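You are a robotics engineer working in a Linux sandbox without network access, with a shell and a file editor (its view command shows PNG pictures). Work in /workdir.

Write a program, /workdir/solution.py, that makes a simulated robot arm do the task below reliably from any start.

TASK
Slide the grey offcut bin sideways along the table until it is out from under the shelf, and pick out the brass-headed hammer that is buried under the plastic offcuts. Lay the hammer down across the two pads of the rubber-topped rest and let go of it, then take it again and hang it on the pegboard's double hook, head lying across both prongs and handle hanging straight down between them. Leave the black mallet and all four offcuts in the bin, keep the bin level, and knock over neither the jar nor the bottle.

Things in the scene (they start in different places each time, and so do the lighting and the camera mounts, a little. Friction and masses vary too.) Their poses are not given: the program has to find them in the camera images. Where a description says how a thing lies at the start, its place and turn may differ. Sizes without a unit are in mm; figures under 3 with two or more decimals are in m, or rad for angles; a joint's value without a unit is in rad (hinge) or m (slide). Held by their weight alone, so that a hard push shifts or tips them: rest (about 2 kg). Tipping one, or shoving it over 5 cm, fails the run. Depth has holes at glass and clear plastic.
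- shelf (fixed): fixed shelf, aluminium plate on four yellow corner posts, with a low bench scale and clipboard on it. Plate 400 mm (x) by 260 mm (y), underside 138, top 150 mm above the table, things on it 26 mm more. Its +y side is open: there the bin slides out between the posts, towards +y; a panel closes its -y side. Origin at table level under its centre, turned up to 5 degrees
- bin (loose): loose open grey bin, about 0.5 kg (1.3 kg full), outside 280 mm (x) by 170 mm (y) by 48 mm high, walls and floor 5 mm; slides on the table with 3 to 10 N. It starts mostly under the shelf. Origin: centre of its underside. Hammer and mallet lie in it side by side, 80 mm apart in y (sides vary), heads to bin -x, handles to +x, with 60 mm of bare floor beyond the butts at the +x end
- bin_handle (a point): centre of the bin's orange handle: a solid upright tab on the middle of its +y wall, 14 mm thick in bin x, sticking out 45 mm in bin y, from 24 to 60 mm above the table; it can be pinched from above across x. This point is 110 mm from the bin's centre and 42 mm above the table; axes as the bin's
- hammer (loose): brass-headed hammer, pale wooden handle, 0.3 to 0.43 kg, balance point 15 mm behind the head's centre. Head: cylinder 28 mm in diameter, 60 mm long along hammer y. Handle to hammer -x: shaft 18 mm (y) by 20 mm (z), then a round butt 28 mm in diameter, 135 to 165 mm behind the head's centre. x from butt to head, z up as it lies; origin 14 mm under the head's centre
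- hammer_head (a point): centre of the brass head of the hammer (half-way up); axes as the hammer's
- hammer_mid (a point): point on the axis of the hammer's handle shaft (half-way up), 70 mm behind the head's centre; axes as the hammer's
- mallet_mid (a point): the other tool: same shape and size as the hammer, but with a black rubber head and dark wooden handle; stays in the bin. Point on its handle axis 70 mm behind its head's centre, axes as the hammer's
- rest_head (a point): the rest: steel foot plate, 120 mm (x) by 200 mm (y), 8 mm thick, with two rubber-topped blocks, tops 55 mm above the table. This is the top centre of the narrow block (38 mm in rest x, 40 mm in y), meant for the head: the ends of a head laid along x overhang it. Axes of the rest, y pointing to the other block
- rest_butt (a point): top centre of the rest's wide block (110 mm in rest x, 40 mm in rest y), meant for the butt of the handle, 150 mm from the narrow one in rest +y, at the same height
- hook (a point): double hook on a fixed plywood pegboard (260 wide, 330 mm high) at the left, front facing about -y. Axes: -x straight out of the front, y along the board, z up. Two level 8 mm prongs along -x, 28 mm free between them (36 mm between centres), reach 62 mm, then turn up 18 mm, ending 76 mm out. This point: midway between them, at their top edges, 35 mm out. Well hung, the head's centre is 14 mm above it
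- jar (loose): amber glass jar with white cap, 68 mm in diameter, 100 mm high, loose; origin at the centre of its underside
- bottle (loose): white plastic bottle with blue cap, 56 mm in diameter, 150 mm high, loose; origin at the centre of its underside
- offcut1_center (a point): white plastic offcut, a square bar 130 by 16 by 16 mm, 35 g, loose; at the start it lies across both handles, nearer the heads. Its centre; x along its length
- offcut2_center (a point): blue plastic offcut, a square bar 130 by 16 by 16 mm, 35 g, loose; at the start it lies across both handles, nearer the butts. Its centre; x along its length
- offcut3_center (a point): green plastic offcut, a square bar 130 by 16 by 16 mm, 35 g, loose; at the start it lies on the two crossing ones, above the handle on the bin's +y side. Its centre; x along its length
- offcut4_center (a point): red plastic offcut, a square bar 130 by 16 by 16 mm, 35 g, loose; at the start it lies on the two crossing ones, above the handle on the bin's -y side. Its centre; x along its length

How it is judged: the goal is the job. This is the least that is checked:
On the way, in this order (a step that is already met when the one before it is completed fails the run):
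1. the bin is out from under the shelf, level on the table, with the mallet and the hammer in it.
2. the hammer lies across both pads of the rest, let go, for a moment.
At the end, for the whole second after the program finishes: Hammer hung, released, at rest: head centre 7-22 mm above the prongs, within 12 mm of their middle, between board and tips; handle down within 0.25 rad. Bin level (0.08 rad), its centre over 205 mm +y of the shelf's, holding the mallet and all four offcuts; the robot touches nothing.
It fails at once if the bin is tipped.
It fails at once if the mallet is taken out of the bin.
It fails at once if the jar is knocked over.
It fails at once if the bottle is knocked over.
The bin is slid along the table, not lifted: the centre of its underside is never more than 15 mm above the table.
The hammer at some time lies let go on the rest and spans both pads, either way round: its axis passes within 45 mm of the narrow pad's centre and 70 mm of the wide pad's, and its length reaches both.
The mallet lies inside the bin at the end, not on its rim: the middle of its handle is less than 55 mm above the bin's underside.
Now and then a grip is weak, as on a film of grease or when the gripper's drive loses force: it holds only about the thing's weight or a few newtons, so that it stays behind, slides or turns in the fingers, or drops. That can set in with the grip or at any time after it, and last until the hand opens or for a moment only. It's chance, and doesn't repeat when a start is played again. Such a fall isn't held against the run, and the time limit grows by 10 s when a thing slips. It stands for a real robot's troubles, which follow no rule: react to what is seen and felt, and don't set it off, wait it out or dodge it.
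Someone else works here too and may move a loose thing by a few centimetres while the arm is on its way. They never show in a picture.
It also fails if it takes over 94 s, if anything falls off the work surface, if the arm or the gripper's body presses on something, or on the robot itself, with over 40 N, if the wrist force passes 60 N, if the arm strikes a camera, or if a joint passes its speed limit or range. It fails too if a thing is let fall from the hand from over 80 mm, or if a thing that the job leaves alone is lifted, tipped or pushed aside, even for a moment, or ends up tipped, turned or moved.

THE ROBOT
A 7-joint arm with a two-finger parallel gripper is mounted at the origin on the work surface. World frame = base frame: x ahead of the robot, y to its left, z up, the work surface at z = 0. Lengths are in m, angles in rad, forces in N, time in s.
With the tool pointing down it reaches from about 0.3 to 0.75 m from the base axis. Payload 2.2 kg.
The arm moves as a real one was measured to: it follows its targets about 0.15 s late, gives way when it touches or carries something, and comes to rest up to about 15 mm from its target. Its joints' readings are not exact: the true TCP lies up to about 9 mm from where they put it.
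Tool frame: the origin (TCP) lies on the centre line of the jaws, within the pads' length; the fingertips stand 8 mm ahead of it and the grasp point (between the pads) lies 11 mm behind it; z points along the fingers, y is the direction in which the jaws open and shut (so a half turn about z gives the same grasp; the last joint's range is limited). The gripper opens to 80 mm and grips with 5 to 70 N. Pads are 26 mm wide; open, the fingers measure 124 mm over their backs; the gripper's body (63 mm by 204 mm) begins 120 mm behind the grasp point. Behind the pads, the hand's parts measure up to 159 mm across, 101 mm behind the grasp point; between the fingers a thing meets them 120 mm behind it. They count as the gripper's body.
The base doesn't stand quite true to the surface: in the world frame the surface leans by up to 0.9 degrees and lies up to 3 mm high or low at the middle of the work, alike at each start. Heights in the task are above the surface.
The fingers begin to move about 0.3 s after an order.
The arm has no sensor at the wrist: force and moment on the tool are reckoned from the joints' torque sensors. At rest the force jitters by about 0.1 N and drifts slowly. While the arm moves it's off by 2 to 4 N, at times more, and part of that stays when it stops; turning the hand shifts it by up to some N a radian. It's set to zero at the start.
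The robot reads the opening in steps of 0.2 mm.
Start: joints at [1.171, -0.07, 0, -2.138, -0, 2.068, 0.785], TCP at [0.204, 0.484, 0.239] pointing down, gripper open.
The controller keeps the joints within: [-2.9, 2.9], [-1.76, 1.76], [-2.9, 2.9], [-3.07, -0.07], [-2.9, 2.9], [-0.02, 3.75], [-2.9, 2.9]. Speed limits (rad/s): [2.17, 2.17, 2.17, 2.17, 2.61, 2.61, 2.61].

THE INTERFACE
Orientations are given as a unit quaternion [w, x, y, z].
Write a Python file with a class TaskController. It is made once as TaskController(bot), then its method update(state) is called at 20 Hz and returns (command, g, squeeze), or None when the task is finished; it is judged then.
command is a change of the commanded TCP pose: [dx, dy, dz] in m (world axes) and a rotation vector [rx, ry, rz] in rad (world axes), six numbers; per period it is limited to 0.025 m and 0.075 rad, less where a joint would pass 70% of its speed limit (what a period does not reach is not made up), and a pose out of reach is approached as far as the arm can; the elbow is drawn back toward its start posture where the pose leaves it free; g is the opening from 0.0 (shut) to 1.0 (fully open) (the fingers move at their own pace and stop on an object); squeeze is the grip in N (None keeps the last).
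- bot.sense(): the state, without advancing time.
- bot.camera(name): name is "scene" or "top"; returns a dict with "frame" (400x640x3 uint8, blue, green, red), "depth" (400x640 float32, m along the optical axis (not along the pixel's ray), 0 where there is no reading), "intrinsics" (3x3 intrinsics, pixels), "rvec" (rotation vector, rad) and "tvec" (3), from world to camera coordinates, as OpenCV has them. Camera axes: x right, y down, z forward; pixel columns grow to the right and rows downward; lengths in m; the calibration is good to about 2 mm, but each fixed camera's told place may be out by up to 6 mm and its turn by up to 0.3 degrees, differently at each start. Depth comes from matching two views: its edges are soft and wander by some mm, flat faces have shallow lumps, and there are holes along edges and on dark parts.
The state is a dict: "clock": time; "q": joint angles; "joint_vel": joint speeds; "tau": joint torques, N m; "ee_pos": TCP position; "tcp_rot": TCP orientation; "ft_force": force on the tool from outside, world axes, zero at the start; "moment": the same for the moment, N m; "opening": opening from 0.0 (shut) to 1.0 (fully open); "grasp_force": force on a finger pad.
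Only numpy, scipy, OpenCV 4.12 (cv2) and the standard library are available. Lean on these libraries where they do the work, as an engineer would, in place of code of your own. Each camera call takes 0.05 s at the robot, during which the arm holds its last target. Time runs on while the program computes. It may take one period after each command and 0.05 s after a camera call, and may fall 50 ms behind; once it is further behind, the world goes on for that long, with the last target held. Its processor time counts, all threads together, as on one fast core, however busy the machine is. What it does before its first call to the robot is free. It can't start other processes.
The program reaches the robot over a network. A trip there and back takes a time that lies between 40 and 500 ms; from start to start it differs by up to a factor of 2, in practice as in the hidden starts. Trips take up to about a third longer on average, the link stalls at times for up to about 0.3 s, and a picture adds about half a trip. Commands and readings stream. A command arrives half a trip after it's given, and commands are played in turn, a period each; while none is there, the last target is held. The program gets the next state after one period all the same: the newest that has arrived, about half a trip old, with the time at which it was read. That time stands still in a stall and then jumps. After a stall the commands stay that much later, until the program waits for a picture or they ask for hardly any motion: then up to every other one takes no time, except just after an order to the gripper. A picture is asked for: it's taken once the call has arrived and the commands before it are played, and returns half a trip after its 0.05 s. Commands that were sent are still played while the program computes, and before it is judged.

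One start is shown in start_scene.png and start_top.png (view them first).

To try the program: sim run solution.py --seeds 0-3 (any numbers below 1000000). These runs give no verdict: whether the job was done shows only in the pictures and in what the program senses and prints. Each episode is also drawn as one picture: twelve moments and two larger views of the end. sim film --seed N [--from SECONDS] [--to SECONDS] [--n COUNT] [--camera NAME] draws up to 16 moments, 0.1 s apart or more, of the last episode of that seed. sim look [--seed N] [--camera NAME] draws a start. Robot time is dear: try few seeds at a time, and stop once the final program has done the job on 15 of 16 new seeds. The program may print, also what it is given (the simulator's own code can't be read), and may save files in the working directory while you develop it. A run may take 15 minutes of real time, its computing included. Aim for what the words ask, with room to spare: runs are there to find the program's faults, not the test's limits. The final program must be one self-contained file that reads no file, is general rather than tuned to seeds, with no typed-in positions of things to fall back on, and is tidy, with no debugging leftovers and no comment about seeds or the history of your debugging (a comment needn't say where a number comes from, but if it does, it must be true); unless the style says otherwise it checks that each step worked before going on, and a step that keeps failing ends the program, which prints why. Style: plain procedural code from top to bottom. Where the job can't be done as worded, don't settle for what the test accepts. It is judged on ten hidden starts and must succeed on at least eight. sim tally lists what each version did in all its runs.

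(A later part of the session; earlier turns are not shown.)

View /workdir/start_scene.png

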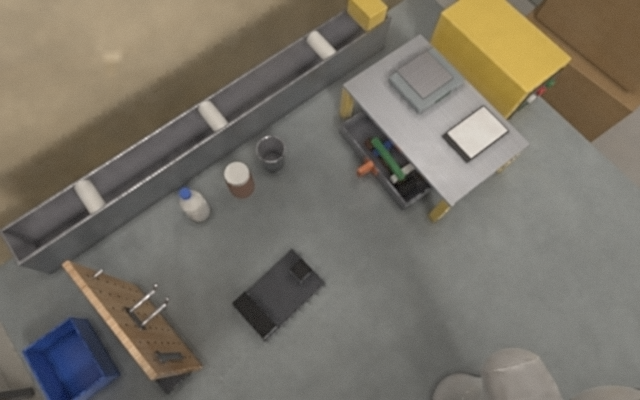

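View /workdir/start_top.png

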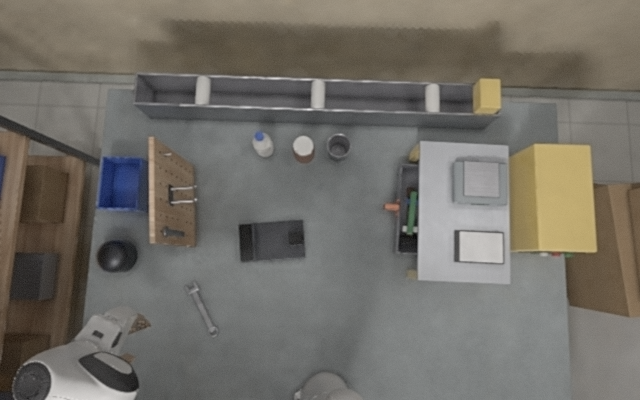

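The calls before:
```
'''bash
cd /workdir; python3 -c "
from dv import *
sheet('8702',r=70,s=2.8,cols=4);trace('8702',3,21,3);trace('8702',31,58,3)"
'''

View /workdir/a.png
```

```text
3.07 [ 0.519 -0.11   0.12   1.489] [ 0.6 -2.7 -1.2] trim [-6. -3.  5.] [-0.01  0.01 -0.  ] F [ 0.4 -0.1 -3.6] gap 60.0/60 0
3.51 [ 0.518 -0.113  0.117  1.489] [-2.9  3.7  4.3] trim [-5. -1.  5.] [-0.01  0.01 -0.  ] F [-1.8 -0.6 -2.6] gap 60.0/60 0
3.66 [ 0.517 -0.13   0.11   1.489] [-2.  21.6 11.2] trim [-4. -1.  4.] [-0.01  0.01 -0.  ] F [-1.9 -0.1 -3.3] gap 60.0/60 0
3.81 [ 0.516 -0.146  0.103  1.489] [-0.4 32.  12.1] trim [-3. -1.  4.] [-0.01  0.01 -0.  ] F [-1.6  2.2 -3.1] gap 60.0/60 0
3.96 [ 0.516 -0.153  0.1    1.489] [-1.7 11.8  6.3] trim [-3. -1.  4.] [-0.01  0.01 -0.  ] F [-1.6  0.2 -1.3] gap 60.0/60 0
4.11 [ 0.516 -0.153  0.091  1.489] [ -4.7 -12.2  12.8] trim [-2. -0.  3.] [-0.    0.01 -0.  ] F [-1.8 -3.  -0.5] gap 60.0/60 0
4.26 [ 0.516 -0.153  0.07   1.489] [ -3.4 -11.5  32.3] trim [-1.  4.  2.] [0. 0. 0.] F [-0.1 -2.7 -0.8] gap 60.0/60 0
4.41 [ 0.516 -0.153  0.048  1.489] [-2.2  4.4 44.6] trim [-0.  4.  2.] [0. 0. 0.] F [-2.3  1.5 -0.7] gap 60.0/60 0
4.56 [ 0.516 -0.153  0.036  1.489] [-3.9  8.6 35.4] trim [1. 2. 2.] [ 0. -0.  0.] F [-1.7  1.2 -1.1] gap 60.0/60 0
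4.71 [ 0.516 -0.153  0.033  1.489] [-4.2  5.5 14.9] trim [2. 1. 2.] [ 0. -0.  0.] F [-1.3  0.3 -0. ] gap 60.0/60 0
4.86 [ 0.516 -0.153  0.026  1.489] [-3.5  3.   9. ] trim [ 3. -0.  2.] [ 0. -0.  0.] F [-2.2 -0.4 -2.2] gap 60.0/60 0
5.01 [ 0.516 -0.153  0.017  1.489] [-1.8  2.3 17.1] trim [ 3. -1.  2.] [ 0. -0.  0.] F [-2.6  0.3 -1.5] gap 60.0/60 0
5.16 [ 0.516 -0.153  0.008  1.489] [-1.5  2.3 22.7] trim [ 4. -2.  2.] [ 0. -0.  0.] F [-3.3 -0.3 -0.3] gap 60.0/60 0
5.31 [ 5.160e-01 -1.530e-01 -1.000e-03  1.489e+00] [-2.1  1.6 21.7] trim [ 4. -2.  2.] [ 0. -0.  0.] F [-0.8  0.5 -1.8] gap 60.0/60 0
5.46 [ 0.515 -0.152  0.012  1.489] [-0.1  0.1 -2. ] trim [ 5. -3.  2.] [ 0. -0.  0.] F [-4.8  0.7  6.9] gap 60.0/60 4
5.61 [ 0.515 -0.152  0.028  1.489] [  0.8   0.1 -18.8] trim [ 4. -2.  2.] [ 0. -0.  0.] F [-5.8  1.4 11.2] gap 60.0/60 6
5.76 [ 0.516 -0.153  0.042  1.489] [  1.6  -0.3 -28.8] trim [ 4. -2.  2.] [ 0. -0.  0.] F [-1.9  0.5 -2.1] gap 60.0/60 0
5.91 [ 0.516 -0.153  0.042  1.489] [  3.6  -1.2 -18.1] trim [ 4. -2.  2.] [ 0. -0.  0.] F [-1.8 -0.3 -1.5] gap 60.0/0 0
6.06 [ 0.516 -0.153  0.042  1.489] [ 4.4 -1.4 -3.1] trim [ 4. -2.  2.] [ 0. -0.  0.] F [-1.8  1.  -0.8] gap 60.0/0 0
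6.21 [ 0.516 -0.153  0.042  1.489] [ 3.4 -1.6 -0.1] trim [ 4. -2.  2.] [ 0. -0.  0.] F [-1.1  0.2 -2.1] gap 60.0/0 0
6.36 [ 0.516 -0.153  0.042  1.489] [ 2.2 -1.3 -1.1] trim [ 4. -2.  2.] [ 0. -0.  0.] F [-1.1  0.8 -1.9] gap 50.9/0 0
6.51 [ 0.516 -0.153  0.042  1.489] [ 2.1 -1.3 -1.3] trim [ 4. -2.  2.] [ 0. -0.  0.] F [-1.4  0.6 -1.3] gap 36.2/0 0
6.66 [ 0.516 -0.153  0.042  1.489] [ 2.1 -1.2 -1.4] trim [ 4. -2.  2.] [ 0. -0.  0.] F [-1.3  1.  -1.2] gap 21.3/0 0
6.81 [ 0.516 -0.153  0.042  1.489] [ 1.3 -1.2 -1.8] trim [ 4. -2.  2.] [ 0. -0.  0.] F [-1.5  0.2 -1.8] gap 11.9/0 60
6.96 [ 0.518 -0.144  0.042  1.489] [ -0.8 -10.   -1.8] trim [ 3. -2.  2.] [ 0. -0.  0.] F [-2.7  1.1 -0.3] gap 11.9/0 60
7.11 [ 0.523 -0.123  0.042  1.489] [ -5.6 -30.1  -1.8] trim [ 3. -2.  2.] [ 0. -0.  0.] F [-2.6 -1.7 -1. ] gap 11.9/0 60
7.26 [ 0.528 -0.102  0.042  1.489] [ -7.9 -45.   -1.8] trim [ 2. -2.  2.] [ 0. -0.  0.] F [-3.  -5.  -0.7] gap 11.9/0 60
7.41 [ 0.525 -0.081  0.042  1.489] [  1.5 -43.9  -1.8] trim [ 2. -1.  2.] [ 0. -0.  0.] F [-2.4 -3.8 -1.5] gap 11.7/0 60
7.56 [ 0.515 -0.06   0.042  1.489] [ 15.8 -37.6  -1.9] trim [ 2. -1.  2.] [ 0. -0.  0.] F [-1.6 -1.6  2.5] gap 11.7/0 60
7.71 [ 0.505 -0.04   0.042  1.489] [ 26.4 -37.7  -2. ] trim [ 1. -2.  2.] [ 0. -0.  0.] F [-0.5 -2.4 -1.3] gap 11.7/0 60
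7.86 [ 0.495 -0.02   0.042  1.489] [ 30.4 -38.8  -2.1] trim [-1. -3.  2.] [ 0. -0.  0.] F [ 1.3 -3.3 -0.4] gap 11.7/0 60
8.01 [0.485 0.    0.042 1.489] [ 28.8 -38.   -2.3] trim [-2. -3.  2.] [ 0. -0.  0.] F [-0.2 -1.8 -1.9] gap 11.7/0 60
8.16 [0.475 0.02  0.042 1.489] [ 25.6 -37.6  -2.4] trim [-4. -4.  2.] [ 0. -0.  0.] F [ 0.1 -2.3 -3.3] gap 11.9/0 60
8.31 [0.465 0.04  0.042 1.489] [ 23.2 -38.2  -2.6] trim [-5. -4.  2.] [ 0. -0.  0.] F [-1.4 -2.  -2.2] gap 11.9/0 60
8.46 [0.456 0.058 0.042 1.489] [ 20.2 -36.1  -2.7] trim [-5. -5.  2.] [ 0. -0.  0.] F [ 0.1 -2.3 -3.4] gap 11.9/0 60
8.61 [0.453 0.065 0.042 1.489] [ 12.1 -22.3  -2.9] trim [-5. -5.  2.] [ 0. -0.  0.] F [-0.9 -2.6 -4.3] gap 11.9/0 60
8.76 [0.453 0.065 0.042 1.489] [ 2.5 -5.5 -3. ] trim [-5. -4.  2.] [ 0. -0.  0.] F [-0.3  0.2 -5.1] gap 11.9/0 60
8.91 [0.453 0.065 0.042 1.489] [-1.2 -1.2 -3. ] trim [-5. -4.  2.] [ 0. -0.  0.] F [-0.8  1.1 -5.2] gap 11.9/0 60
9.32 [0.453 0.065 0.042 1.489] [-1.2 -1.1 -3. ] trim [-5. -4.  2.] [ 0. -0.  0.] F [-0.9  0.1 -4.8] gap 11.9/40 60
9.47 [0.453 0.065 0.045 1.489] [-0.7 -1.  -5.7] trim [-5. -4.  3.] [ 0. -0.  0.] F [-1.8 -0.2 -1.5] gap 21.9/40 0
9.62 [0.453 0.064 0.072 1.47 ] [ -0.   -0.2 -31. ] trim [-5. -4.  3.] [ 0. -0. -0.] F [-1.7 -0.3 -1.4] gap 36.4/40 0
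9.77 [0.45  0.059 0.09  1.345] [ -0.6   3.5 -46.8] trim [-5. -3.  3.] [ 0. -0. -0.] F [-2.7 -0.3 -2.6] gap 39.8/40 0
9.92 [0.446 0.05  0.09  1.151] [  3.5  10.1 -24.1] trim [-3. -2.  4.] [ 0. -0. -0.] F [-0.9  0.4 -0.2] gap 40.0/40 0
10.07 [0.442 0.042 0.09  0.957] [10.1 15.2  1.8] trim [-4. -1.  5.] [ 0. -0. -0.] F [-0.   0.7  0.4] gap 40.0/40 0
10.22 [0.438 0.034 0.09  0.763] [ 9.2 16.2  6.1] trim [-4. -1.  4.] [ 0. -0. -0.] F [-0.4 -0.3 -1.1] gap 40.0/40 0
10.37 [0.434 0.026 0.09  0.569] [ 5.9 15.   2.6] trim [-4. -1.  3.] [ 0. -0. -0.] F [-0.2  0.3 -0.4] gap 40.0/40 0
10.52 [0.43  0.017 0.09  0.374] [ 5.6 14.8  0.1] trim [-4. -1.  2.] [ 0. -0. -0.] F [ 0.8  0.2 -1.3] gap 40.0/40 0
10.67 [0.426 0.009 0.09  0.18 ] [ 5.8 14.5 -0.8] trim [-3. -2.  3.] [ 0.   -0.   -0.01] F [ 2.7 -0.6  0. ] gap 40.0/40 0
10.82 [0.423 0.002 0.09  0.016] [ 5.5 12.8 -0.6] trim [-3. -2.  3.] [ 0.   -0.   -0.01] F [ 2.2 -1.6  0.1] gap 40.0/40 0
10.97 [ 0.422 -0.     0.09  -0.037] [ 2.6  6.4 -0.1] trim [-3. -2.  3.] [ 0.   -0.   -0.01] F [ 3.6 -1.8 -0.9] gap 40.0/40 0
11.12 [ 0.422 -0.     0.083 -0.037] [-1.2 -0.3  7.4] trim [-3. -2.  3.] [ 0.   -0.   -0.01] F [ 1.5 -3.8 -1.5] gap 40.0/40 0
11.27 [ 0.422 -0.     0.067 -0.037] [-1.7 -1.5 24.2] trim [-2. -1.  3.] [ 0.   -0.01 -0.01] F [ 1.9 -2.7 -0.9] gap 40.0/40 0
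11.42 [ 0.422 -0.     0.056 -0.037] [-3.  -0.9 29.6] trim [-2. -1.  3.] [ 0.   -0.01 -0.01] F [ 2.8 -3.3  0.1] gap 40.0/40 0
11.57 [ 0.422 -0.     0.055 -0.037] [-5.3 -0.8 16.4] trim [-1. -1.  3.] [ 0.   -0.01 -0.01] F [ 2.7 -2.6 -1.1] gap 40.0/0 0
11.72 [ 0.422 -0.     0.055 -0.037] [-4.7 -1.2  4.1] trim [-1. -1.  3.] [ 0.   -0.01 -0.01] F [ 4.1 -3.1 -0.8] gap 40.0/0 0
11.87 [ 0.422 -0.     0.055 -0.037] [-3.9 -1.3  1.4] trim [-1. -1.  3.] [ 0.   -0.01 -0.01] F [ 3.  -3.1 -0.8] gap 40.0/0 0
12.02 [ 0.422 -0.     0.055 -0.037] [-2.8 -1.3  2.1] trim [-1. -1.  3.] [ 0.   -0.01 -0.01] F [ 3.8 -3.5 -1.2] gap 35.4/0 0
12.17 [ 0.422 -0.     0.055 -0.037] [-2.7 -1.2  2.1] trim [-1. -1.  3.] [ 0.   -0.01 -0.01] F [ 3.6 -3.2 -1.3] gap 21.1/0 0
12.32 [ 0.422 -0.     0.055 -0.037] [-2.7 -1.1  2.1] trim [-1. -1.  3.] [ 0.   -0.01 -0.01] F [ 3.3 -3.1 -1. ] gap 13.7/0 25
12.47 [ 0.422 -0.     0.07  -0.035] [ -2.9  -0.9 -12.4] trim [-0. -1.  2.] [ 0.   -0.01 -0.01] F [ 3.3 -3.  -0.9] gap 13.7/0 25
12.62 [ 0.43  -0.003  0.088  0.051] [-10.4   2.4 -30.8] trim [ 0. -1.  2.] [ 0.   -0.01 -0.01] F [ 3.6 -3.1 -1.5] gap 13.7/0 25
12.77 [ 0.446 -0.01   0.09   0.236] [-22.2  10.5 -24.2] trim [-0. -0.  3.] [ 0.   -0.01 -0.01] F [ 2.8 -1.4 -2.7] gap 13.7/0 25
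12.92 [ 0.463 -0.017  0.09   0.431] [-26.7  16.1  -2.7] trim [-1. -1.  4.] [ 0.   -0.01 -0.01] F [ 2.  -3.3  0.1] gap 13.7/0 25
13.07 [ 0.48  -0.023  0.09   0.626] [-32.3  15.7   6.9] trim [-1. -2.  3.] [ 0.   -0.01 -0.01] F [ 2.5 -1.   0.5] gap 13.7/0 25
13.22 [ 0.497 -0.03   0.09   0.821] [-35.7  13.8   8.4] trim [-1. -2.  1.] [ 0.   -0.01 -0.01] F [ 1.8 -1.6 -1.1] gap 13.7/0 25
13.37 [ 0.514 -0.037  0.09   1.016] [-35.8  12.9   6.2] trim [-1. -2. -0.] [ 0.   -0.01 -0.01] F [ 1.1 -0.6 -0.5] gap 13.7/0 25
13.52 [ 0.531 -0.044  0.09   1.211] [-35.3  12.4   3.1] trim [-1. -1. -1.] [ 0.   -0.01 -0.01] F [ 0.1  0.8 -0.5] gap 13.7/0 25
13.67 [ 0.547 -0.051  0.09   1.399] [-34.6  11.1   1.1] trim [-1. -1. -1.] [ 0.   -0.01 -0.01] F [ 0.3  1.7 -0.3] gap 13.7/0 25
13.82 [ 0.556 -0.054  0.09   1.496] [-26.1   7.    0.4] trim [-0. -0. -2.] [ 0.   -0.01 -0.01] F [-1.5 -0.3 -1.2] gap 13.7/0 25
13.97 [ 0.556 -0.054  0.087  1.503] [-11.1   1.9   3.3] trim [ 0.  0. -2.] [ 0.   -0.01 -0.  ] F [-2.2  0.8  0.3] gap 13.7/0 25
14.12 [ 0.556 -0.054  0.072  1.503] [-2.5  0.1 15.5] trim [ 1.  0. -1.] [ 0. -0.  0.] F [-1.8  0.  -0.5] gap 13.7/0 25
14.27 [ 0.556 -0.054  0.054  1.503] [-0.   1.6 30.7] trim [ 1.  0. -1.] [ 0.   -0.    0.01] F [-2.3  0.2  0.6] gap 13.7/0 25
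14.42 [ 0.556 -0.054  0.041  1.503] [-3.4  2.4 30.8] trim [ 2. -0. -1.] [ 0.   -0.    0.01] F [-1.6  0.3  0.6] gap 13.7/0 25
14.57 [ 0.556 -0.054  0.038  1.503] [-4.2  1.5 13.1] trim [ 3. -1. -1.] [ 0.   -0.    0.01] F [-2.5 -0.3 -1. ] gap 13.7/0 25
14.72 [ 0.556 -0.054  0.038  1.503] [-3.7  0.5 -1.9] trim [ 3. -1. -1.] [ 0.   -0.    0.01] F [-2.7  0.9 -1.7] gap 13.7/25 25
14.87 [ 0.556 -0.054  0.038  1.503] [-0.8 -0.3 -3.3] trim [ 3. -1. -1.] [ 0.   -0.    0.01] F [-2.3  0.  -0.4] gap 13.7/25 25
15.02 [ 0.556 -0.054  0.038  1.503] [ 1.3 -0.5 -1.9] trim [ 3. -1. -1.] [ 0.   -0.    0.01] F [-2.2  0.5 -0.9] gap 14.9/25 6
15.17 [ 0.556 -0.054  0.048  1.503] [  1.   -0.4 -12.6] trim [ 3. -1. -1.] [ 0.   -0.    0.01] F [-6.   0.3  2.5] gap 24.0/40 2
15.32 [ 0.553 -0.055  0.078  1.457] [  4.4   0.5 -42.3] trim [ 2. -1. -1.] [ 0.01 -0.    0.01] F [-3.8  0.1  2.4] gap 24.8/40 1
15.47 [ 0.54  -0.058  0.087  1.296] [ 17.8   3.1 -44.9] trim [ 3. -0. -1.] [ 0.01 -0.    0.01] F [-3.1  0.8 -3.2] gap 25.0/40 0
15.62 [ 0.524 -0.061  0.087  1.101] [ 33.1   5.8 -17.7] trim [4. 0. 2.] [ 0.01 -0.    0.01] F [0.8 0.6 0.8] gap 34.2/40 0
15.77 [ 0.508 -0.065  0.087  0.906] [42.2  5.8  0.8] trim [4. 1. 2.] [ 0.01 -0.    0.01] F [-0.7  0.6  0.1] gap 39.8/40 0
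15.92 [ 0.493 -0.068  0.087  0.711] [38.2  5.7 -0.6] trim [3. 2. 2.] [ 0.01 -0.    0.01] F [ 0.6  1.6 -1.1] gap 40.0/40 0
16.07 [ 0.477 -0.072  0.087  0.516] [35.9  5.9 -2.6] trim [3. 2. 3.] [ 0.01 -0.    0.01] F [ 0.9  0.4 -0.7] gap 40.0/40 0
16.22 [ 0.462 -0.075  0.087  0.321] [35.9  6.8 -2.4] trim [3. 2. 3.] [ 0.01 -0.    0.01] F [1.  0.3 0.6] gap 40.0/40 0
16.37 [ 0.446 -0.079  0.087  0.126] [35.5  7.9 -1.6] trim [3. 2. 4.] [ 0.01 -0.    0.01] F [ 1.4 -1.1 -0.7] gap 40.0/40 0
16.52 [ 0.431 -0.082  0.087 -0.06 ] [34.5  9.5 -0.8] trim [3. 2. 4.] [ 0.01 -0.    0.  ] F [ 2.4 -2.4 -0.5] gap 40.0/40 0
16.67 [ 0.424 -0.084  0.087 -0.15 ] [26.   9.2 -0.3] trim [3. 1. 4.] [ 0.01 -0.    0.  ] F [ 3.  -1.9 -0.8] gap 40.0/40 0
16.82 [ 0.424 -0.084  0.084 -0.154] [12.1  5.7  3.9] trim [3. 1. 4.] [ 0.01 -0.    0.  ] F [ 2.7 -3.3 -1. ] gap 40.0/40 0
16.97 [ 0.424 -0.084  0.069 -0.154] [ 5.3  3.2 20. ] trim [ 1. -0.  4.] [ 0. -0. -0.] F [ 2.  -4.5 -0.9] gap 40.0/40 0
17.12 [ 0.424 -0.084  0.056 -0.154] [ 3.6  2.6 31.4] trim [ 0. -1.  4.] [ 0.   -0.01 -0.01] F [ 3.5 -3.3  1.1] gap 40.0/40 0
17.27 [ 0.424 -0.084  0.052 -0.154] [-0.5  2.4 22.5] trim [ 0. -2.  4.] [-0.   -0.01 -0.01] F [ 3.1 -4.3 -0.9] gap 40.0/40 0
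17.42 [ 0.424 -0.084  0.052 -0.154] [-2.3  1.5  8.1] trim [ 0. -2.  4.] [-0.   -0.01 -0.01] F [ 2.4 -4.2 -1.4] gap 40.0/0 0
17.57 [ 0.424 -0.084  0.052 -0.154] [-1.5  0.8  3. ] trim [ 0. -2.  4.] [-0.   -0.01 -0.01] F [ 1.9 -4.7 -2.8] gap 40.0/0 0
17.72 [ 0.424 -0.084  0.052 -0.154] [-1.   0.5  3.2] trim [ 0. -2.  4.] [-0.   -0.01 -0.01] F [ 1.3 -3.9 -2.1] gap 39.0/0 0
17.87 [ 0.424 -0.084  0.052 -0.154] [-0.9  0.5  3.2] trim [ 0. -2.  4.] [-0.   -0.01 -0.01] F [ 1.2 -4.3 -1.9] gap 26.0/0 0
18.02 [ 0.424 -0.084  0.052 -0.154] [-0.9  0.5  3.2] trim [ 0. -2.  4.] [-0.   -0.01 -0.01] F [ 1.  -3.9 -1. ] gap 13.7/0 25
18.17 [ 0.424 -0.084  0.06  -0.154] [-0.9  0.5 -4.3] trim [ 0. -2.  3.] [-0.   -0.01 -0.01] F [ 1.3 -3.7 -0.8] gap 13.7/0 25
18.32 [ 0.427 -0.083  0.081 -0.107] [ -4.1  -0.4 -25.3] trim [ 0. -2.  3.] [-0.   -0.01 -0.01] F [ 1.3 -4.6 -1. ] gap 13.7/0 25
18.47 [ 0.438 -0.08   0.087  0.054] [-13.9  -3.4 -28.4] trim [ 0. -2.  3.] [-0.   -0.01 -0.01] F [ 2.4 -4.  -2.5] gap 13.7/0 25
18.62 [ 0.451 -0.076  0.087  0.249] [-18.3  -6.1  -8.9] trim [-1. -2.  5.] [-0.   -0.01 -0.01] F [ 1.1 -2.7 -1.5] gap 13.7/0 25
18.77 [ 0.464 -0.073  0.087  0.444] [-22.9  -8.4   4.9] trim [-1. -2.  5.] [-0.   -0.01 -0.01] F [ 3.6 -2.2 -0.9] gap 13.7/0 25
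18.92 [ 0.478 -0.069  0.087  0.639] [-28.   -9.5   7.8] trim [-1. -1.  3.] [-0.   -0.01 -0.01] F [ 2.  -2.5  0. ] gap 13.7/0 25
19.07 [ 0.491 -0.065  0.087  0.834] [-28.7  -8.4   7.3] trim [-1. -1.  1.] [-0.   -0.01 -0.01] F [ 0.8 -2.  -0.3] gap 13.7/0 25
19.22 [ 0.504 -0.062  0.087  1.029] [-28.4  -7.7   4.5] trim [-1. -1. -0.] [-0.   -0.01 -0.01] F [2.  0.2 0.3] gap 13.7/0 25
19.37 [ 0.517 -0.058  0.087  1.224] [-28.2  -7.7   1.8] trim [-1. -1. -1.] [-0.   -0.01 -0.01] F [-0.4 -1.2 -2.1] gap 13.7/0 25
19.52 [ 0.53  -0.055  0.087  1.41 ] [-27.3  -7.1   0.4] trim [-1. -1. -1.] [-0.   -0.01 -0.01] F [ 0.6  0.3 -0. ] gap 13.7/0 25
19.67 [ 0.536 -0.053  0.087  1.499] [-20.  -4.  -0.] trim [-1. -1. -1.] [-0.   -0.01 -0.01] F [-1.3  0.6 -0.4] gap 13.7/0 25
19.82 [ 0.536 -0.053  0.084  1.503] [-8.5  0.1  3.1] trim [-0. -2. -1.] [-0.   -0.01 -0.  ] F [-1.8 -0.4 -0.6] gap 13.7/0 25
19.97 [ 0.536 -0.053  0.069  1.503] [-2.5  1.3 16. ] trim [ 1. -2. -1.] [-0.   -0.    0.01] F [-2.3  0.7 -0.2] gap 13.7/0 25
20.12 [ 0.536 -0.053  0.051  1.503] [-0.6  0.7 31.8] trim [ 1. -3. -1.] [-0.   -0.    0.01] F [-1.8  1.4  0.8] gap 13.7/0 25
20.27 [ 0.536 -0.053  0.04   1.503] [-3.7  0.9 30. ] trim [ 2. -3. -1.] [-0.   -0.    0.01] F [-1.7 -0.1 -0.4] gap 13.7/0 25
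20.42 [ 0.536 -0.053  0.038  1.503] [-4.3  1.3 10.9] trim [ 3. -3. -1.] [-0.   -0.    0.01] F [-0.6  0.3 -1.2] gap 13.7/0 25
20.57 [ 0.536 -0.053  0.038  1.503] [-3.2  1.4 -2.4] trim [ 3. -3. -1.] [-0.   -0.    0.01] F [-1.6  0.6 -1.6] gap 13.7/25 25
20.72 [ 0.536 -0.053  0.038  1.503] [ 0.2  0.9 -2.4] trim [ 3. -3. -1.] [-0.   -0.    0.01] F [-1.   1.1 -0.8] gap 13.7/25 25
20.87 [ 0.536 -0.053  0.038  1.503] [ 1.8  0.7 -1.3] trim [ 3. -3. -1.] [-0.   -0.    0.01] F [-2.4  0.7 -0.1] gap 15.1/25 7
31.07 [ 0.434  0.124  0.14  -0.068] [ 21.4 -29.3  -1.9] trim [-5. -5.  2.] [-0.    0.   -0.01] F [ 1.8 -2.6 -1. ] gap 25.0/25 0
31.22 [ 0.433  0.121  0.139 -0.069] [4.3 4.4 0.3] trim [-6. -5.  3.] [-0.    0.   -0.02] F [ 3.  -2.7 -1.4] gap 25.0/36 0
31.75 [ 0.426  0.091  0.131 -0.076] [10.9 33.4  8.1] trim [-7. -4.  3.] [-0.    0.   -0.02] F [ 2.5 -3.  -0.1] gap 25.0/36 0
31.90 [ 0.415  0.042  0.119 -0.088] [19.5 75.5 18.5] trim [-8. -4.  3.] [-0.    0.   -0.02] F [ 4.2 -1.1  0.5] gap 25.0/36 0
32.05 [ 0.403 -0.008  0.106 -0.099] [18.3 86.5 21.7] trim [-8. -4.  3.] [-0.    0.   -0.02] F [ 2.  -1.  -0.2] gap 29.6/36 0
32.20 [ 0.391 -0.057  0.093 -0.111] [16.3 77.9 21.2] trim [-7. -5.  3.] [-0.   -0.   -0.02] F [ 2.6 -2.7 -1.1] gap 35.8/36 0
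32.35 [ 0.385 -0.084  0.086 -0.117] [ 8.5 54.  16.3] trim [-7. -5.  3.] [ 0.   -0.   -0.02] F [ 2.1 -2.4 -0.3] gap 36.0/36 0
< truncated lines 124-168 >
...] [-2.2  4.8 16.1] trim [2. 2. 7.] [ 0.01 -0.01  0.01] F [-1.8  0.4 -2.5] gap 15.3/0 70
39.40 [0.54  0.114 0.094 1.566] [-3.8 14.6 13. ] trim [ 3. -2.  6.] [ 0.01 -0.01  0.01] F [-1.5  2.1 -1.6] gap 15.3/0 70
39.55 [0.54  0.114 0.094 1.566] [-2.1  8.   5.3] trim [ 4. -6.  4.] [ 0.01 -0.01  0.01] F [-2.4  2.  -4.1] gap 15.3/0 70
39.70 [0.54  0.114 0.094 1.566] [ 1.4 -3.6  1.6] trim [ 4. -6.  4.] [ 0.   -0.01  0.  ] F [-1.7 -0.2 -3.3] gap 15.3/0 70
39.85 [0.54  0.114 0.094 1.566] [ 2.5 -5.2  2.2] trim [ 3. -4.  3.] [ 0.   -0.01  0.  ] F [-1.9  1.2 -2.7] gap 15.3/0 70
40.00 [0.54  0.114 0.089 1.566] [ 2.5 -5.1  6.8] trim [ 3. -3.  3.] [ 0.   -0.01  0.  ] F [-1.7  1.  -2.9] gap 15.3/0 70
40.15 [0.54  0.114 0.082 1.566] [ 1.8 -3.8 13.4] trim [ 2. -1.  3.] [ 0.   -0.01  0.  ] F [-2.3  0.6 -3.2] gap 15.3/0 70
40.30 [0.54  0.114 0.074 1.566] [ 0.3 -2.1 16.2] trim [ 2. -1.  3.] [ 0.   -0.01  0.  ] F [-2.7  1.  -2.6] gap 15.3/0 70
40.45 [0.54  0.114 0.067 1.566] [-0.8 -1.1 15.3] trim [ 2. -0.  3.] [ 0.   -0.01  0.  ] F [-2.8  1.2 -2.4] gap 15.3/0 70
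40.60 [0.54  0.114 0.059 1.566] [-0.8 -0.5 14.6] trim [2. 0. 3.] [ 0.   -0.01  0.  ] F [-1.4  2.2 -3.7] gap 15.3/0 70
40.75 [0.54  0.114 0.07  1.566] [ 0.1 -0.   0.1] trim [2. 0. 3.] [ 0.   -0.01  0.  ] F [-5.3  0.2  7.4] gap 15.3/80 70
40.90 [0.54  0.114 0.07  1.566] [0.3 0.  0.4] trim [2. 0. 3.] [ 0.   -0.01  0.  ] F [-6.1 -0.5  3.9] gap 15.3/80 70
41.05 [0.54  0.114 0.07  1.566] [0.7 0.2 0.8] trim [2. 0. 3.] [ 0.   -0.01  0.  ] F [-3.1  0.6 -1.8] gap 15.3/80 70
41.20 [0.54  0.114 0.072 1.566] [ 1.3  0.4 -1.5] trim [2. 0. 3.] [ 0.   -0.01  0.  ] F [-2.4  0.9 -0.4] gap 24.6/80 0
41.35 [0.54  0.114 0.094 1.566] [  1.7   1.2 -23. ] trim [ 2. -0.  3.] [ 0.   -0.01  0.  ] F [-1.9  0.5 -0.6] gap 39.2/80 0
41.50 [0.54  0.105 0.115 1.566] [  2.1  10.8 -42.4] trim [ 1. -0.  3.] [-0.   -0.01 -0.  ] F [-3.1  1.2 -2.7] gap 54.1/80 0
41.65 [0.54  0.086 0.119 1.566] [  4.5  29.2 -27.6] trim [0. 1. 4.] [-0.   -0.01 -0.  ] F [-2.5  3.  -2.1] gap 69.0/80 0
41.80 [0.54  0.066 0.121 1.566] [ 9.8 37.5 -4.3] trim [-1.  1.  4.] [-0.   -0.01 -0.  ] F [-1.6  2.8  2.3] gap 79.3/80 0
41.95 [0.54  0.047 0.124 1.566] [ 6.7 26.9 -1.5] trim [-3.  1.  4.] [-0.   -0.01 -0.  ] F [-1.8 -0.4  1.6] gap 79.9/80 0
42.10 [0.54  0.036 0.125 1.566] [-10.1  13.   -6.7] trim [-2.  1.  4.] [ 0.   -0.01 -0.  ] F [-2.1 -1.   1. ] gap 79.9/80 0
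42.25 [0.54  0.035 0.125 1.566] [-17.2   0.2  -4.7] trim [2. 1. 6.] [ 0.   -0.01 -0.  ] F [-2.8 -2.   1.7] gap 79.9/80 0
42.40 [0.54  0.035 0.125 1.566] [-9.9 -5.  -0.5] trim [6. 2. 6.] [ 0.01 -0.01  0.  ] F [-2.5 -2.1  1.4] gap 79.9/80 0
42.55 [0.54  0.035 0.125 1.566] [-0.2  0.5  1.5] trim [7. 3. 6.] [ 0.02 -0.01  0.  ] F [-2.3 -0.7  3.5] gap 79.9/80 0
42.70 [0.54  0.035 0.125 1.566] [4.1 5.3 3.3] trim [6. 1. 5.] [ 0.02 -0.01  0.  ] F [-0.9 -0.2  1.6] gap 79.9/80 0
43.08 [0.543 0.039 0.117 1.569] [ 4.5 -5.2  8.5] trim [5. 1. 5.] [ 0.03 -0.01  0.  ] F [-2.4 -0.6  2.7] gap 79.9/80 0
43.23 [0.542 0.047 0.1   1.576] [  5.7 -12.4  24.9] trim [4. 1. 5.] [ 0.03 -0.    0.  ] F [-2.3 -0.7  3.6] gap 79.9/80 0
43.38 [0.542 0.05  0.094 1.578] [ 4.8 -8.9 25.6] trim [3. 1. 5.] [ 0.03 -0.    0.  ] F [-2.5 -0.9  2.2] gap 79.9/80 0
43.52 [0.542 0.05  0.094 1.578] [1.5 0.9 9.4] trim [ 2. -0.  4.] [ 0.03 -0.    0.  ] F [-2.8 -0.3  2.6] gap 79.9/80 0
43.67 [0.542 0.05  0.094 1.578] [-0.1  3.4 -0.5] trim [ 2. -1.  3.] [ 0.03 -0.    0.  ] F [-2.5  0.   2.7] gap 79.9/80 0
43.83 [0.542 0.05  0.094 1.578] [ 0.3  0.6 -0.3] trim [ 2. -2.  4.] [ 0.03 -0.01 -0.  ] F [-2.1 -0.5  2.4] gap 79.9/80 0
43.98 [0.542 0.052 0.092 1.578] [ 0.6 -2.4  1.6] trim [ 2. -1.  4.] [ 0.03 -0.01 -0.  ] F [-1.9 -1.2  2.6] gap 79.9/80 0
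44.12 [0.542 0.058 0.086 1.578] [ 0.4 -8.5  7.4] trim [ 2. -1.  4.] [ 0.03 -0.01 -0.  ] F [-1.7 -1.8  2. ] gap 79.9/80 0
44.27 [0.542 0.065 0.079 1.578] [  1.4 -13.2  14.5] trim [ 2. -1.  4.] [ 0.03 -0.01 -0.  ] F [-2.2 -1.6  2.8] gap 79.9/80 0
44.42 [0.542 0.073 0.071 1.578] [  1.7 -12.7  17.9] trim [ 1. -2.  3.] [ 0.03 -0.01 -0.  ] F [-2.4 -0.5  2.8] gap 79.9/80 0
44.58 [0.542 0.078 0.066 1.578] [ 0.9 -9.4 14.8] trim [ 1. -2.  2.] [ 0.03 -0.01 -0.  ] F [-2.8 -1.   3.3] gap 79.9/80 0
44.73 [0.542 0.079 0.065 1.578] [ 0.1 -4.2  7.1] trim [ 1. -3.  2.] [ 0.03 -0.01 -0.  ] F [-2.3 -0.6  2. ] gap 79.9/80 0
44.88 [0.542 0.079 0.065 1.578] [ 0.  -1.   1.4] trim [ 1. -3.  1.] [ 0.03 -0.01 -0.  ] F [-1.5 -1.1  2.5] gap 79.9/80 0
45.02 [0.542 0.079 0.065 1.578] [ 0.4 -1.4  0.2] trim [ 1. -3.  1.] [ 0.03 -0.01 -0.  ] F [-1.3 -1.1  2.4] gap 79.9/0 0
45.17 [0.542 0.079 0.065 1.578] [ 0.6 -2.1  0.3] trim [ 1. -3.  1.] [ 0.03 -0.01 -0.  ] F [-1.9 -2.   2.2] gap 79.9/0 0
45.33 [0.542 0.079 0.065 1.578] [ 0.5 -1.9  0.3] trim [ 1. -3.  1.] [ 0.03 -0.01 -0.  ] F [-1.9 -1.4  1.8] gap 78.9/0 0
45.48 [0.542 0.079 0.065 1.578] [ 0.4 -1.7  0.1] trim [ 1. -3.  1.] [ 0.03 -0.01 -0.  ] F [-2.3 -1.8  1.8] gap 66.0/0 0
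45.62 [0.542 0.079 0.065 1.578] [-0.  -1.7 -0.1] trim [ 1. -3.  1.] [ 0.03 -0.01 -0.  ] F [-2.1 -1.5  2. ] gap 57.0/0 70
45.77 [0.542 0.079 0.079 1.578] [ -0.1  -1.8 -13.3] trim [ 1. -2.  1.] [ 0.03 -0.01 -0.  ] F [-1.8 -1.3  2.4] gap 57.0/0 70
45.92 [0.542 0.075 0.109 1.578] [ -0.4   2.  -43.4] trim [ 1. -2.  1.] [ 0.03 -0.01 -0.  ] F [-1.8 -2.  -0.2] gap 57.0/0 70
46.08 [0.542 0.065 0.14  1.578] [ -0.5  14.7 -69.5] trim [ 1. -2.  1.] [ 0.03 -0.01 -0.01] F [-2.1 -1.  -2.7] gap 57.0/0 70
46.23 [0.542 0.054 0.171 1.578] [  1.6  23.7 -71.2] trim [ 1. -1.  1.] [ 0.03 -0.01 -0.01] F [-2.3  0.3 -1.4] gap 57.0/0 70
46.38 [0.543 0.044 0.2   1.56 ] [  2.6  21.5 -59.8] trim [ 1. -1.  1.] [ 0.03 -0.01 -0.01] F [-1.7 -0.9 -0. ] gap 57.0/0 70
46.52 [0.545 0.046 0.215 1.436] [ -0.5   5.7 -41.3] trim [ 0. -1.  1.] [ 0.03 -0.   -0.01] F [-1.3 -1.1 -1.2] gap 57.0/0 70
46.67 [0.549 0.055 0.223 1.241] [ -5.1 -11.8 -22.7] trim [-1. -2.  2.] [ 0.03 -0.   -0.01] F [-2.4 -2.4 -0.8] gap 57.0/0 70
46.83 [0.553 0.065 0.23  1.046] [ -8.2 -17.5 -16.9] trim [-1. -2.  2.] [ 0.03 -0.   -0.01] F [-1.8 -1.  -0.2] gap 57.0/0 70
46.98 [0.557 0.075 0.238 0.851] [ -9.6 -17.1 -19.4] trim [-0. -3.  3.] [ 0.03 -0.   -0.01] F [-1.2  0.1 -2.1] gap 57.0/0 70
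47.12 [0.561 0.084 0.245 0.656] [ -9.1 -16.7 -19.8] trim [ 0. -4.  4.] [ 0.03 -0.   -0.01] F [-0.4  0.2 -0.3] gap 57.0/0 70
47.27 [0.565 0.094 0.253 0.461] [ -7.7 -17.6 -18.3] trim [ 0. -4.  5.] [ 0.03 -0.   -0.01] F [-0.1 -0.2 -0.7] gap 57.0/0 70
47.42 [0.568 0.104 0.26  0.266] [ -6.4 -17.9 -16.4] trim [-0. -5.  6.] [ 0.03 -0.   -0.01] F [ 1.4 -0.4 -1.6] gap 57.0/0 70
47.58 [0.572 0.114 0.267 0.071] [ -6.3 -18.9 -15.1] trim [-0. -5.  6.] [ 0.03 -0.   -0.01] F [ 1.9 -2.2 -1.8] gap 57.0/0 70
47.73 [ 0.576  0.127  0.27  -0.124] [ -6.4 -23.   -9.9] trim [-1. -5.  6.] [ 0.03 -0.   -0.01] F [ 1.1 -1.8 -2.6] gap 57.0/0 70
47.88 [ 0.58   0.143  0.27  -0.319] [ -5.5 -29.8  -2.6] trim [-1. -5.  7.] [ 0.03 -0.   -0.01] F [ 2.9 -2.4 -1.6] gap 57.0/0 70
48.02 [ 0.584  0.159  0.27  -0.514] [ -6.8 -33.6   2.1] trim [-1. -5.  7.] [ 0.03 -0.   -0.01] F [ 3.5 -4.4 -2.4] gap 57.0/0 70
48.17 [ 0.587  0.175  0.27  -0.709] [ -8.8 -32.8   3.5] trim [-1. -5.  6.] [ 0.03 -0.   -0.01] F [ 3.  -3.7 -3.8] gap 57.0/0 70
48.33 [ 0.591  0.19   0.27  -0.904] [ -9.6 -31.6   2.9] trim [-1. -5.  5.] [ 0.03 -0.   -0.01] F [ 2.2 -5.1 -4.2] gap 57.0/0 70
48.48 [ 0.595  0.206  0.27  -1.099] [ -9.9 -31.9   1.1] trim [-0. -5.  5.] [ 0.03 -0.   -0.01] F [ 2.6 -5.6 -4.2] gap 57.0/0 70
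48.62 [ 0.599  0.222  0.27  -1.294] [-10.2 -32.3  -0.3] trim [ 0. -5.  5.] [ 0.03 -0.   -0.01] F [ 2.4 -5.9 -6.3] gap 57.0/0 70
48.77 [ 0.602  0.237  0.27  -1.475] [-10.6 -31.3  -1.1] trim [ 1. -5.  5.] [ 0.03 -0.   -0.01] F [ 1.6 -5.8 -6.5] gap 57.0/0 70
48.92 [ 0.603  0.243  0.27  -1.551] [ -9.2 -22.1  -1.5] trim [ 2. -5.  5.] [ 0.03  0.   -0.01] F [ 0.9 -6.2 -6.2] gap 57.0/0 70
49.08 [ 0.603  0.243  0.27  -1.551] [-5.8 -9.1 -0.8] trim [ 3. -5.  6.] [ 0.02  0.   -0.02] F [-0.2 -6.4 -5.1] gap 57.0/0 70
49.37 [ 0.603  0.247  0.27  -1.551] [-1.5 -9.9 -0.3] trim [ 4. -4.  6.] [ 0.02  0.   -0.01] F [-0.  -6.1 -6.3] gap 57.0/0 70
49.52 [ 0.603  0.265  0.27  -1.551] [ -0.3 -27.8  -0.3] trim [ 4. -3.  6.] [ 0.01  0.   -0.01] F [-0.6 -6.4 -6.9] gap 57.0/0 70
49.67 [ 0.603  0.288  0.27  -1.551] [ -0.2 -44.4   0.4] trim [ 4. -3.  6.] [ 0.01  0.   -0.01] F [-0.2 -8.  -7.5] gap 57.0/0 70
49.82 [ 0.602  0.309  0.27  -1.551] [ -1.1 -43.4   0.5] trim [ 4. -3.  6.] [ 0.    0.   -0.01] F [ 0.5 -7.1 -5.3] gap 57.0/0 70
49.97 [ 0.602  0.318  0.27  -1.551] [ -2.3 -25.8  -0.2] trim [ 5. -3.  6.] [ 0. -0. -0.] F [-0.4 -5.7 -5.8] gap 57.0/0 70
50.12 [ 0.602  0.318  0.27  -1.551] [-2.  -6.8  0.1] trim [ 6. -3.  6.] [-0. -0. -0.] F [ 0.2 -5.8 -6.7] gap 57.0/0 70
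50.27 [ 0.602  0.318  0.27  -1.551] [-0.1 -1.3  1. ] trim [ 6. -2.  6.] [-0.01 -0.    0.  ] F [-1.1 -6.  -6. ] gap 57.0/0 70
50.57 [ 0.602  0.316  0.27  -1.551] [ 1.9 -4.3  1.4] trim [ 5. -2.  5.] [-0.01 -0.    0.  ] F [-0.4 -5.9 -7. ] gap 57.0/0 70
50.72 [ 0.602  0.325  0.27  -1.551] [  2.  -13.    1.5] trim [ 5. -2.  5.] [-0.01 -0.    0.  ] F [-0.7 -6.2 -7.2] gap 57.0/0 70
50.87 [ 0.602  0.328  0.27  -1.551] [  2.1 -12.7   2.8] trim [ 4. -2.  4.] [-0.02 -0.    0.01] F [-0.4 -6.5 -6.6] gap 57.0/0 70
51.02 [ 0.602  0.328  0.27  -1.551] [ 2.  -6.1  4. ] trim [ 4. -1.  3.] [-0.02 -0.    0.01] F [-0.6 -7.  -6.2] gap 57.0/0 70
51.17 [ 0.602  0.328  0.27  -1.551] [ 1.8 -2.3  3.5] trim [3. 0. 2.] [-0.02 -0.    0.01] F [-1.3 -7.1 -6.8] gap 57.0/0 70
51.32 [ 0.602  0.328  0.27  -1.551] [1.  0.  2.8] trim [3. 0. 1.] [-0.03 -0.    0.01] F [-0.4 -5.6 -6.9] gap 57.0/0 70
51.47 [ 0.602  0.328  0.27  -1.551] [0.3 0.8 1.9] trim [3. 0. 0.] [-0.03 -0.    0.01] F [-0.2 -5.4 -6.5] gap 57.0/0 70
51.62 [ 0.602  0.328  0.27  -1.551] [-0.7  1.8  1. ] trim [ 3. -0. -0.] [-0.03 -0.    0.01] F [ 0.8 -5.7 -5.8] gap 57.0/0 70
51.77 [ 0.602  0.331  0.27  -1.551] [-1.1 -1.5  0.2] trim [ 3. -1. -0.] [-0.03 -0.    0.01] F [ 0.5 -6.8 -6.1] gap 57.0/0 70
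51.92 [ 0.602  0.34   0.27  -1.551] [ -1.1 -10.2  -0.3] trim [ 3. -1. -0.] [-0.04 -0.    0.01] F [ 0.  -7.  -6.7] gap 57.0/0 70
52.07 [ 0.601  0.349  0.27  -1.551] [ -0.  -19.3  -0.6] trim [ 4. -1.  0.] [-0.04 -0.    0.01] F [ 0.  -7.3 -7.6] gap 57.0/0 70
52.22 [ 0.601  0.358  0.27  -1.551] [  0.8 -24.   -0.4] trim [ 4. -1.  0.] [-0.04 -0.    0.01] F [ 0.6 -7.6 -7.8] gap 57.0/0 70
52.37 [ 0.601  0.367  0.27  -1.551] [  0.5 -23.2  -0.3] trim [ 4. -1.  0.] [-0.04 -0.    0.01] F [-0.9 -7.6 -7.7] gap 57.0/0 70
52.52 [ 0.601  0.376  0.27  -1.551] [  0.4 -22.3  -0.4] trim [ 4. -0.  0.] [-0.04 -0.    0.01] F [-0.3 -6.4 -5.8] gap 57.0/0 70
52.67 [ 0.601  0.385  0.27  -1.551] [  0.4 -22.8  -0.5] trim [ 4. -0.  0.] [-0.04 -0.    0.01] F [ 1.  -7.1 -7.9] gap 57.0/0 70
52.82 [ 0.6    0.393  0.27  -1.551] [  0.3 -22.   -0.4] trim [ 4. -0.  1.] [-0.04 -0.    0.01] F [ 1.1 -7.1 -6.3] gap 57.0/0 70
52.97 [ 0.6    0.396  0.27  -1.551] [ -0.1 -16.2  -0.7] trim [ 4. -0.  1.] [-0.04 -0.    0.01] F [-0.3 -6.1 -6.2] gap 57.0/0 70
53.12 [ 0.6    0.396  0.27  -1.551] [-0.5 -7.9 -1.2] trim [4. 1. 1.] [-0.04 -0.    0.01] F [-0.9 -6.6 -4.9] gap 57.0/0 70
53.27 [ 0.6    0.396  0.267 -1.551] [-0.6 -1.7  1.1] trim [4. 2. 1.] [-0.04 -0.    0.01] F [ 1.1 -5.9 -5.9] gap 57.0/0 70
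53.42 [ 0.6    0.396  0.26  -1.551] [ 0.1 -0.2  8. ] trim [4. 2. 1.] [-0.04 -0.    0.01] F [-0.3 -6.5 -6.3] gap 57.0/0 70
53.57 [ 0.6    0.396  0.252 -1.551] [ 0.5  0.  15.2] trim [4. 2. 1.] [-0.04 -0.    0.01] F [-0.2 -6.6 -5.8] gap 57.0/0 70
53.72 [ 0.6    0.396  0.245 -1.551] [ 0.   1.2 18.5] trim [4. 2. 1.] [-0.04 -0.    0.01] F [-0.8 -7.1 -6.6] gap 57.0/0 70
53.87 [ 0.6    0.396  0.237 -1.551] [ 0.5  1.7 16.7] trim [4. 1. 1.] [-0.04 -0.    0.01] F [-0.6 -6.7 -5.7] gap 57.0/0 70
54.02 [ 0.6    0.396  0.23  -1.551] [ 1.5  1.5 15.3] trim [3. 1. 1.] [-0.04 -0.    0.01] F [-0.6 -6.4 -6. ] gap 57.0/0 70
54.17 [ 0.6    0.396  0.222 -1.551] [ 2.3  1.5 16.8] trim [3. 1. 1.] [-0.04 -0.    0.01] F [ 0.6 -5.7 -0.3] gap 57.0/0 70
54.32 [ 0.603  0.398  0.239 -1.551] [ 0.   0.1 -0.1] trim [3. 0. 1.] [-0.04 -0.    0.01] F [-1.9 -7.4  3.3] gap 57.0/0 70
54.47 [ 0.603  0.398  0.239 -1.551] [ 0.   0.9 -0.5] trim [3. 0. 1.] [-0.04 -0.    0.01] F [-2.2 -8.3  9.1] gap 57.0/80 70
54.62 [ 0.603  0.398  0.239 -1.551] [ 0.1  1.8 -0. ] trim [3. 0. 1.] [-0.04 -0.    0.01] F [-0.9 -6.1 -1.6] gap 57.0/80 70
54.77 [ 0.603  0.398  0.239 -1.551] [-0.1  2.3  0.1] trim [3. 0. 1.] [-0.04 -0.    0.01] F [-0.3 -5.5 -2.6] gap 57.0/80 70
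54.92 [ 0.603  0.398  0.239 -1.551] [-0.1  2.3  0.1] trim [3. 0. 1.] [-0.04 -0.    0.01] F [-0.4 -5.6 -2.5] gap 57.0/80 70
55.07 [ 0.603  0.398  0.239 -1.551] [-0.1  2.3  0.1] trim [3. 0. 1.] [-0.04 -0.    0.01] F [-0.5 -6.2 -2.7] gap 64.0/80 0
55.22 [ 0.603  0.395  0.241 -1.551] [-0.1  4.4 -2. ] trim [ 3. -0.  1.] [-0.04 -0.    0.01] F [-0.6 -6.  -3.1] gap 77.7/80 0
55.37 [ 0.603  0.387  0.25  -1.551] [ -0.3  12.9 -10.5] trim [ 3. -1.  1.] [-0.04 -0.    0.01] F [-0.3 -5.8 -2.7] gap 79.9/80 0
55.52 [ 0.603  0.376  0.26  -1.551] [ -0.5  23.6 -21.1] trim [ 3. -1.  1.] [-0.04 -0.    0.01] F [-0.2 -5.9 -2.8] gap 79.9/80 0
55.67 [ 0.604  0.366  0.271 -1.551] [  0.3  31.7 -30.6] trim [ 3. -1.  0.] [-0.04 -0.    0.01] F [-0.3 -5.9 -3. ] gap 79.9/80 0
55.82 [ 0.604  0.355  0.282 -1.551] [  2.4  30.4 -32.9] trim [ 2. -1.  1.] [-0.03 -0.    0.  ] F [-0.6 -5.3 -4.9] gap 79.9/80 0
55.97 [ 0.604  0.345  0.292 -1.551] [  3.3  27.6 -30.5] trim [ 1. -1.  1.] [-0.03 -0.    0.  ] F [-0.8 -7.1 -4. ] gap 79.9/80 0
56.12 [ 0.604  0.336  0.301 -1.551] [  3.   25.7 -27.6] trim [ 0. -1.  1.] [-0.03  0.    0.  ] F [-0.6 -6.6 -4.3] gap 79.9/80 0
56.27 [ 0.604  0.334  0.303 -1.551] [  2.4  18.  -19.4] trim [-0. -1.  2.] [-0.03  0.   -0.  ] F [ 0.6 -5.5 -4.4] gap 79.9/80 0
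56.42 [ 0.604  0.334  0.303 -1.551] [ 1.8  8.2 -9.1] trim [-1. -2.  3.] [-0.03  0.   -0.  ] F [-0.1 -6.  -2.6] gap 79.9/80 0
56.79 [ 0.604  0.334  0.303 -1.551] [-0.4  3.9 -3.7] trim [-1. -3.  4.] [-0.03  0.   -0.  ] F [-0.5 -5.4 -2.1] gap 79.9/80 0
56.94 [ 0.604  0.334  0.303 -1.551] [-0.3  3.7 -3.6] trim [-1. -4.  6.] [-0.02  0.   -0.  ] F [-0.7 -5.8 -2.3] gap 79.9/80 0
57.09 [ 0.604  0.334  0.303 -1.551] [-0.1  2.7 -2.9] trim [-1. -5.  6.] [-0.02  0.   -0.  ] F [-1.2 -5.6 -2.2] gap 79.9/80 0
57.24 [ 0.604  0.334  0.303 -1.551] [-0.   1.2 -1.8] trim [-1. -6.  7.] [-0.02  0.   -0.  ] F [-0.9 -5.7 -2.4] gap 79.9/80 0
57.39 [ 0.604  0.334  0.303 -1.551] [ 0.   0.3 -0.8] trim [-1. -6.  7.] [-0.02  0.   -0.  ] F [-0.7 -5.5 -3.1] gap 79.9/80 0
57.54 [ 0.604  0.334  0.303 -1.551] [ 0.  -0.2 -0.3] trim [-1. -6.  8.] [-0.02  0.   -0.  ] F [-0.  -5.7 -2.6] gap 79.9/80 0
57.69 [ 0.604  0.334  0.303 -1.551] [ 0.  -0.5 -0.2] trim [-1. -6.  8.] [-0.02  0.   -0.01] F [-0.4 -6.  -2.6] gap 79.9/80 0
57.84 [ 0.604  0.334  0.303 -1.551] [ 0.  -0.6 -0.3] trim [-1. -5.  8.] [-0.02  0.   -0.01] F [-0.1 -5.8 -3. ] gap 79.9/80 0
57.99 [ 0.604  0.334  0.303 -1.551] [-0.  -0.7 -0.4] trim [-1. -5.  8.] [-0.02  0.   -0.01] F [-0.1 -5.6 -3.2] gap 79.9/80 0
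```

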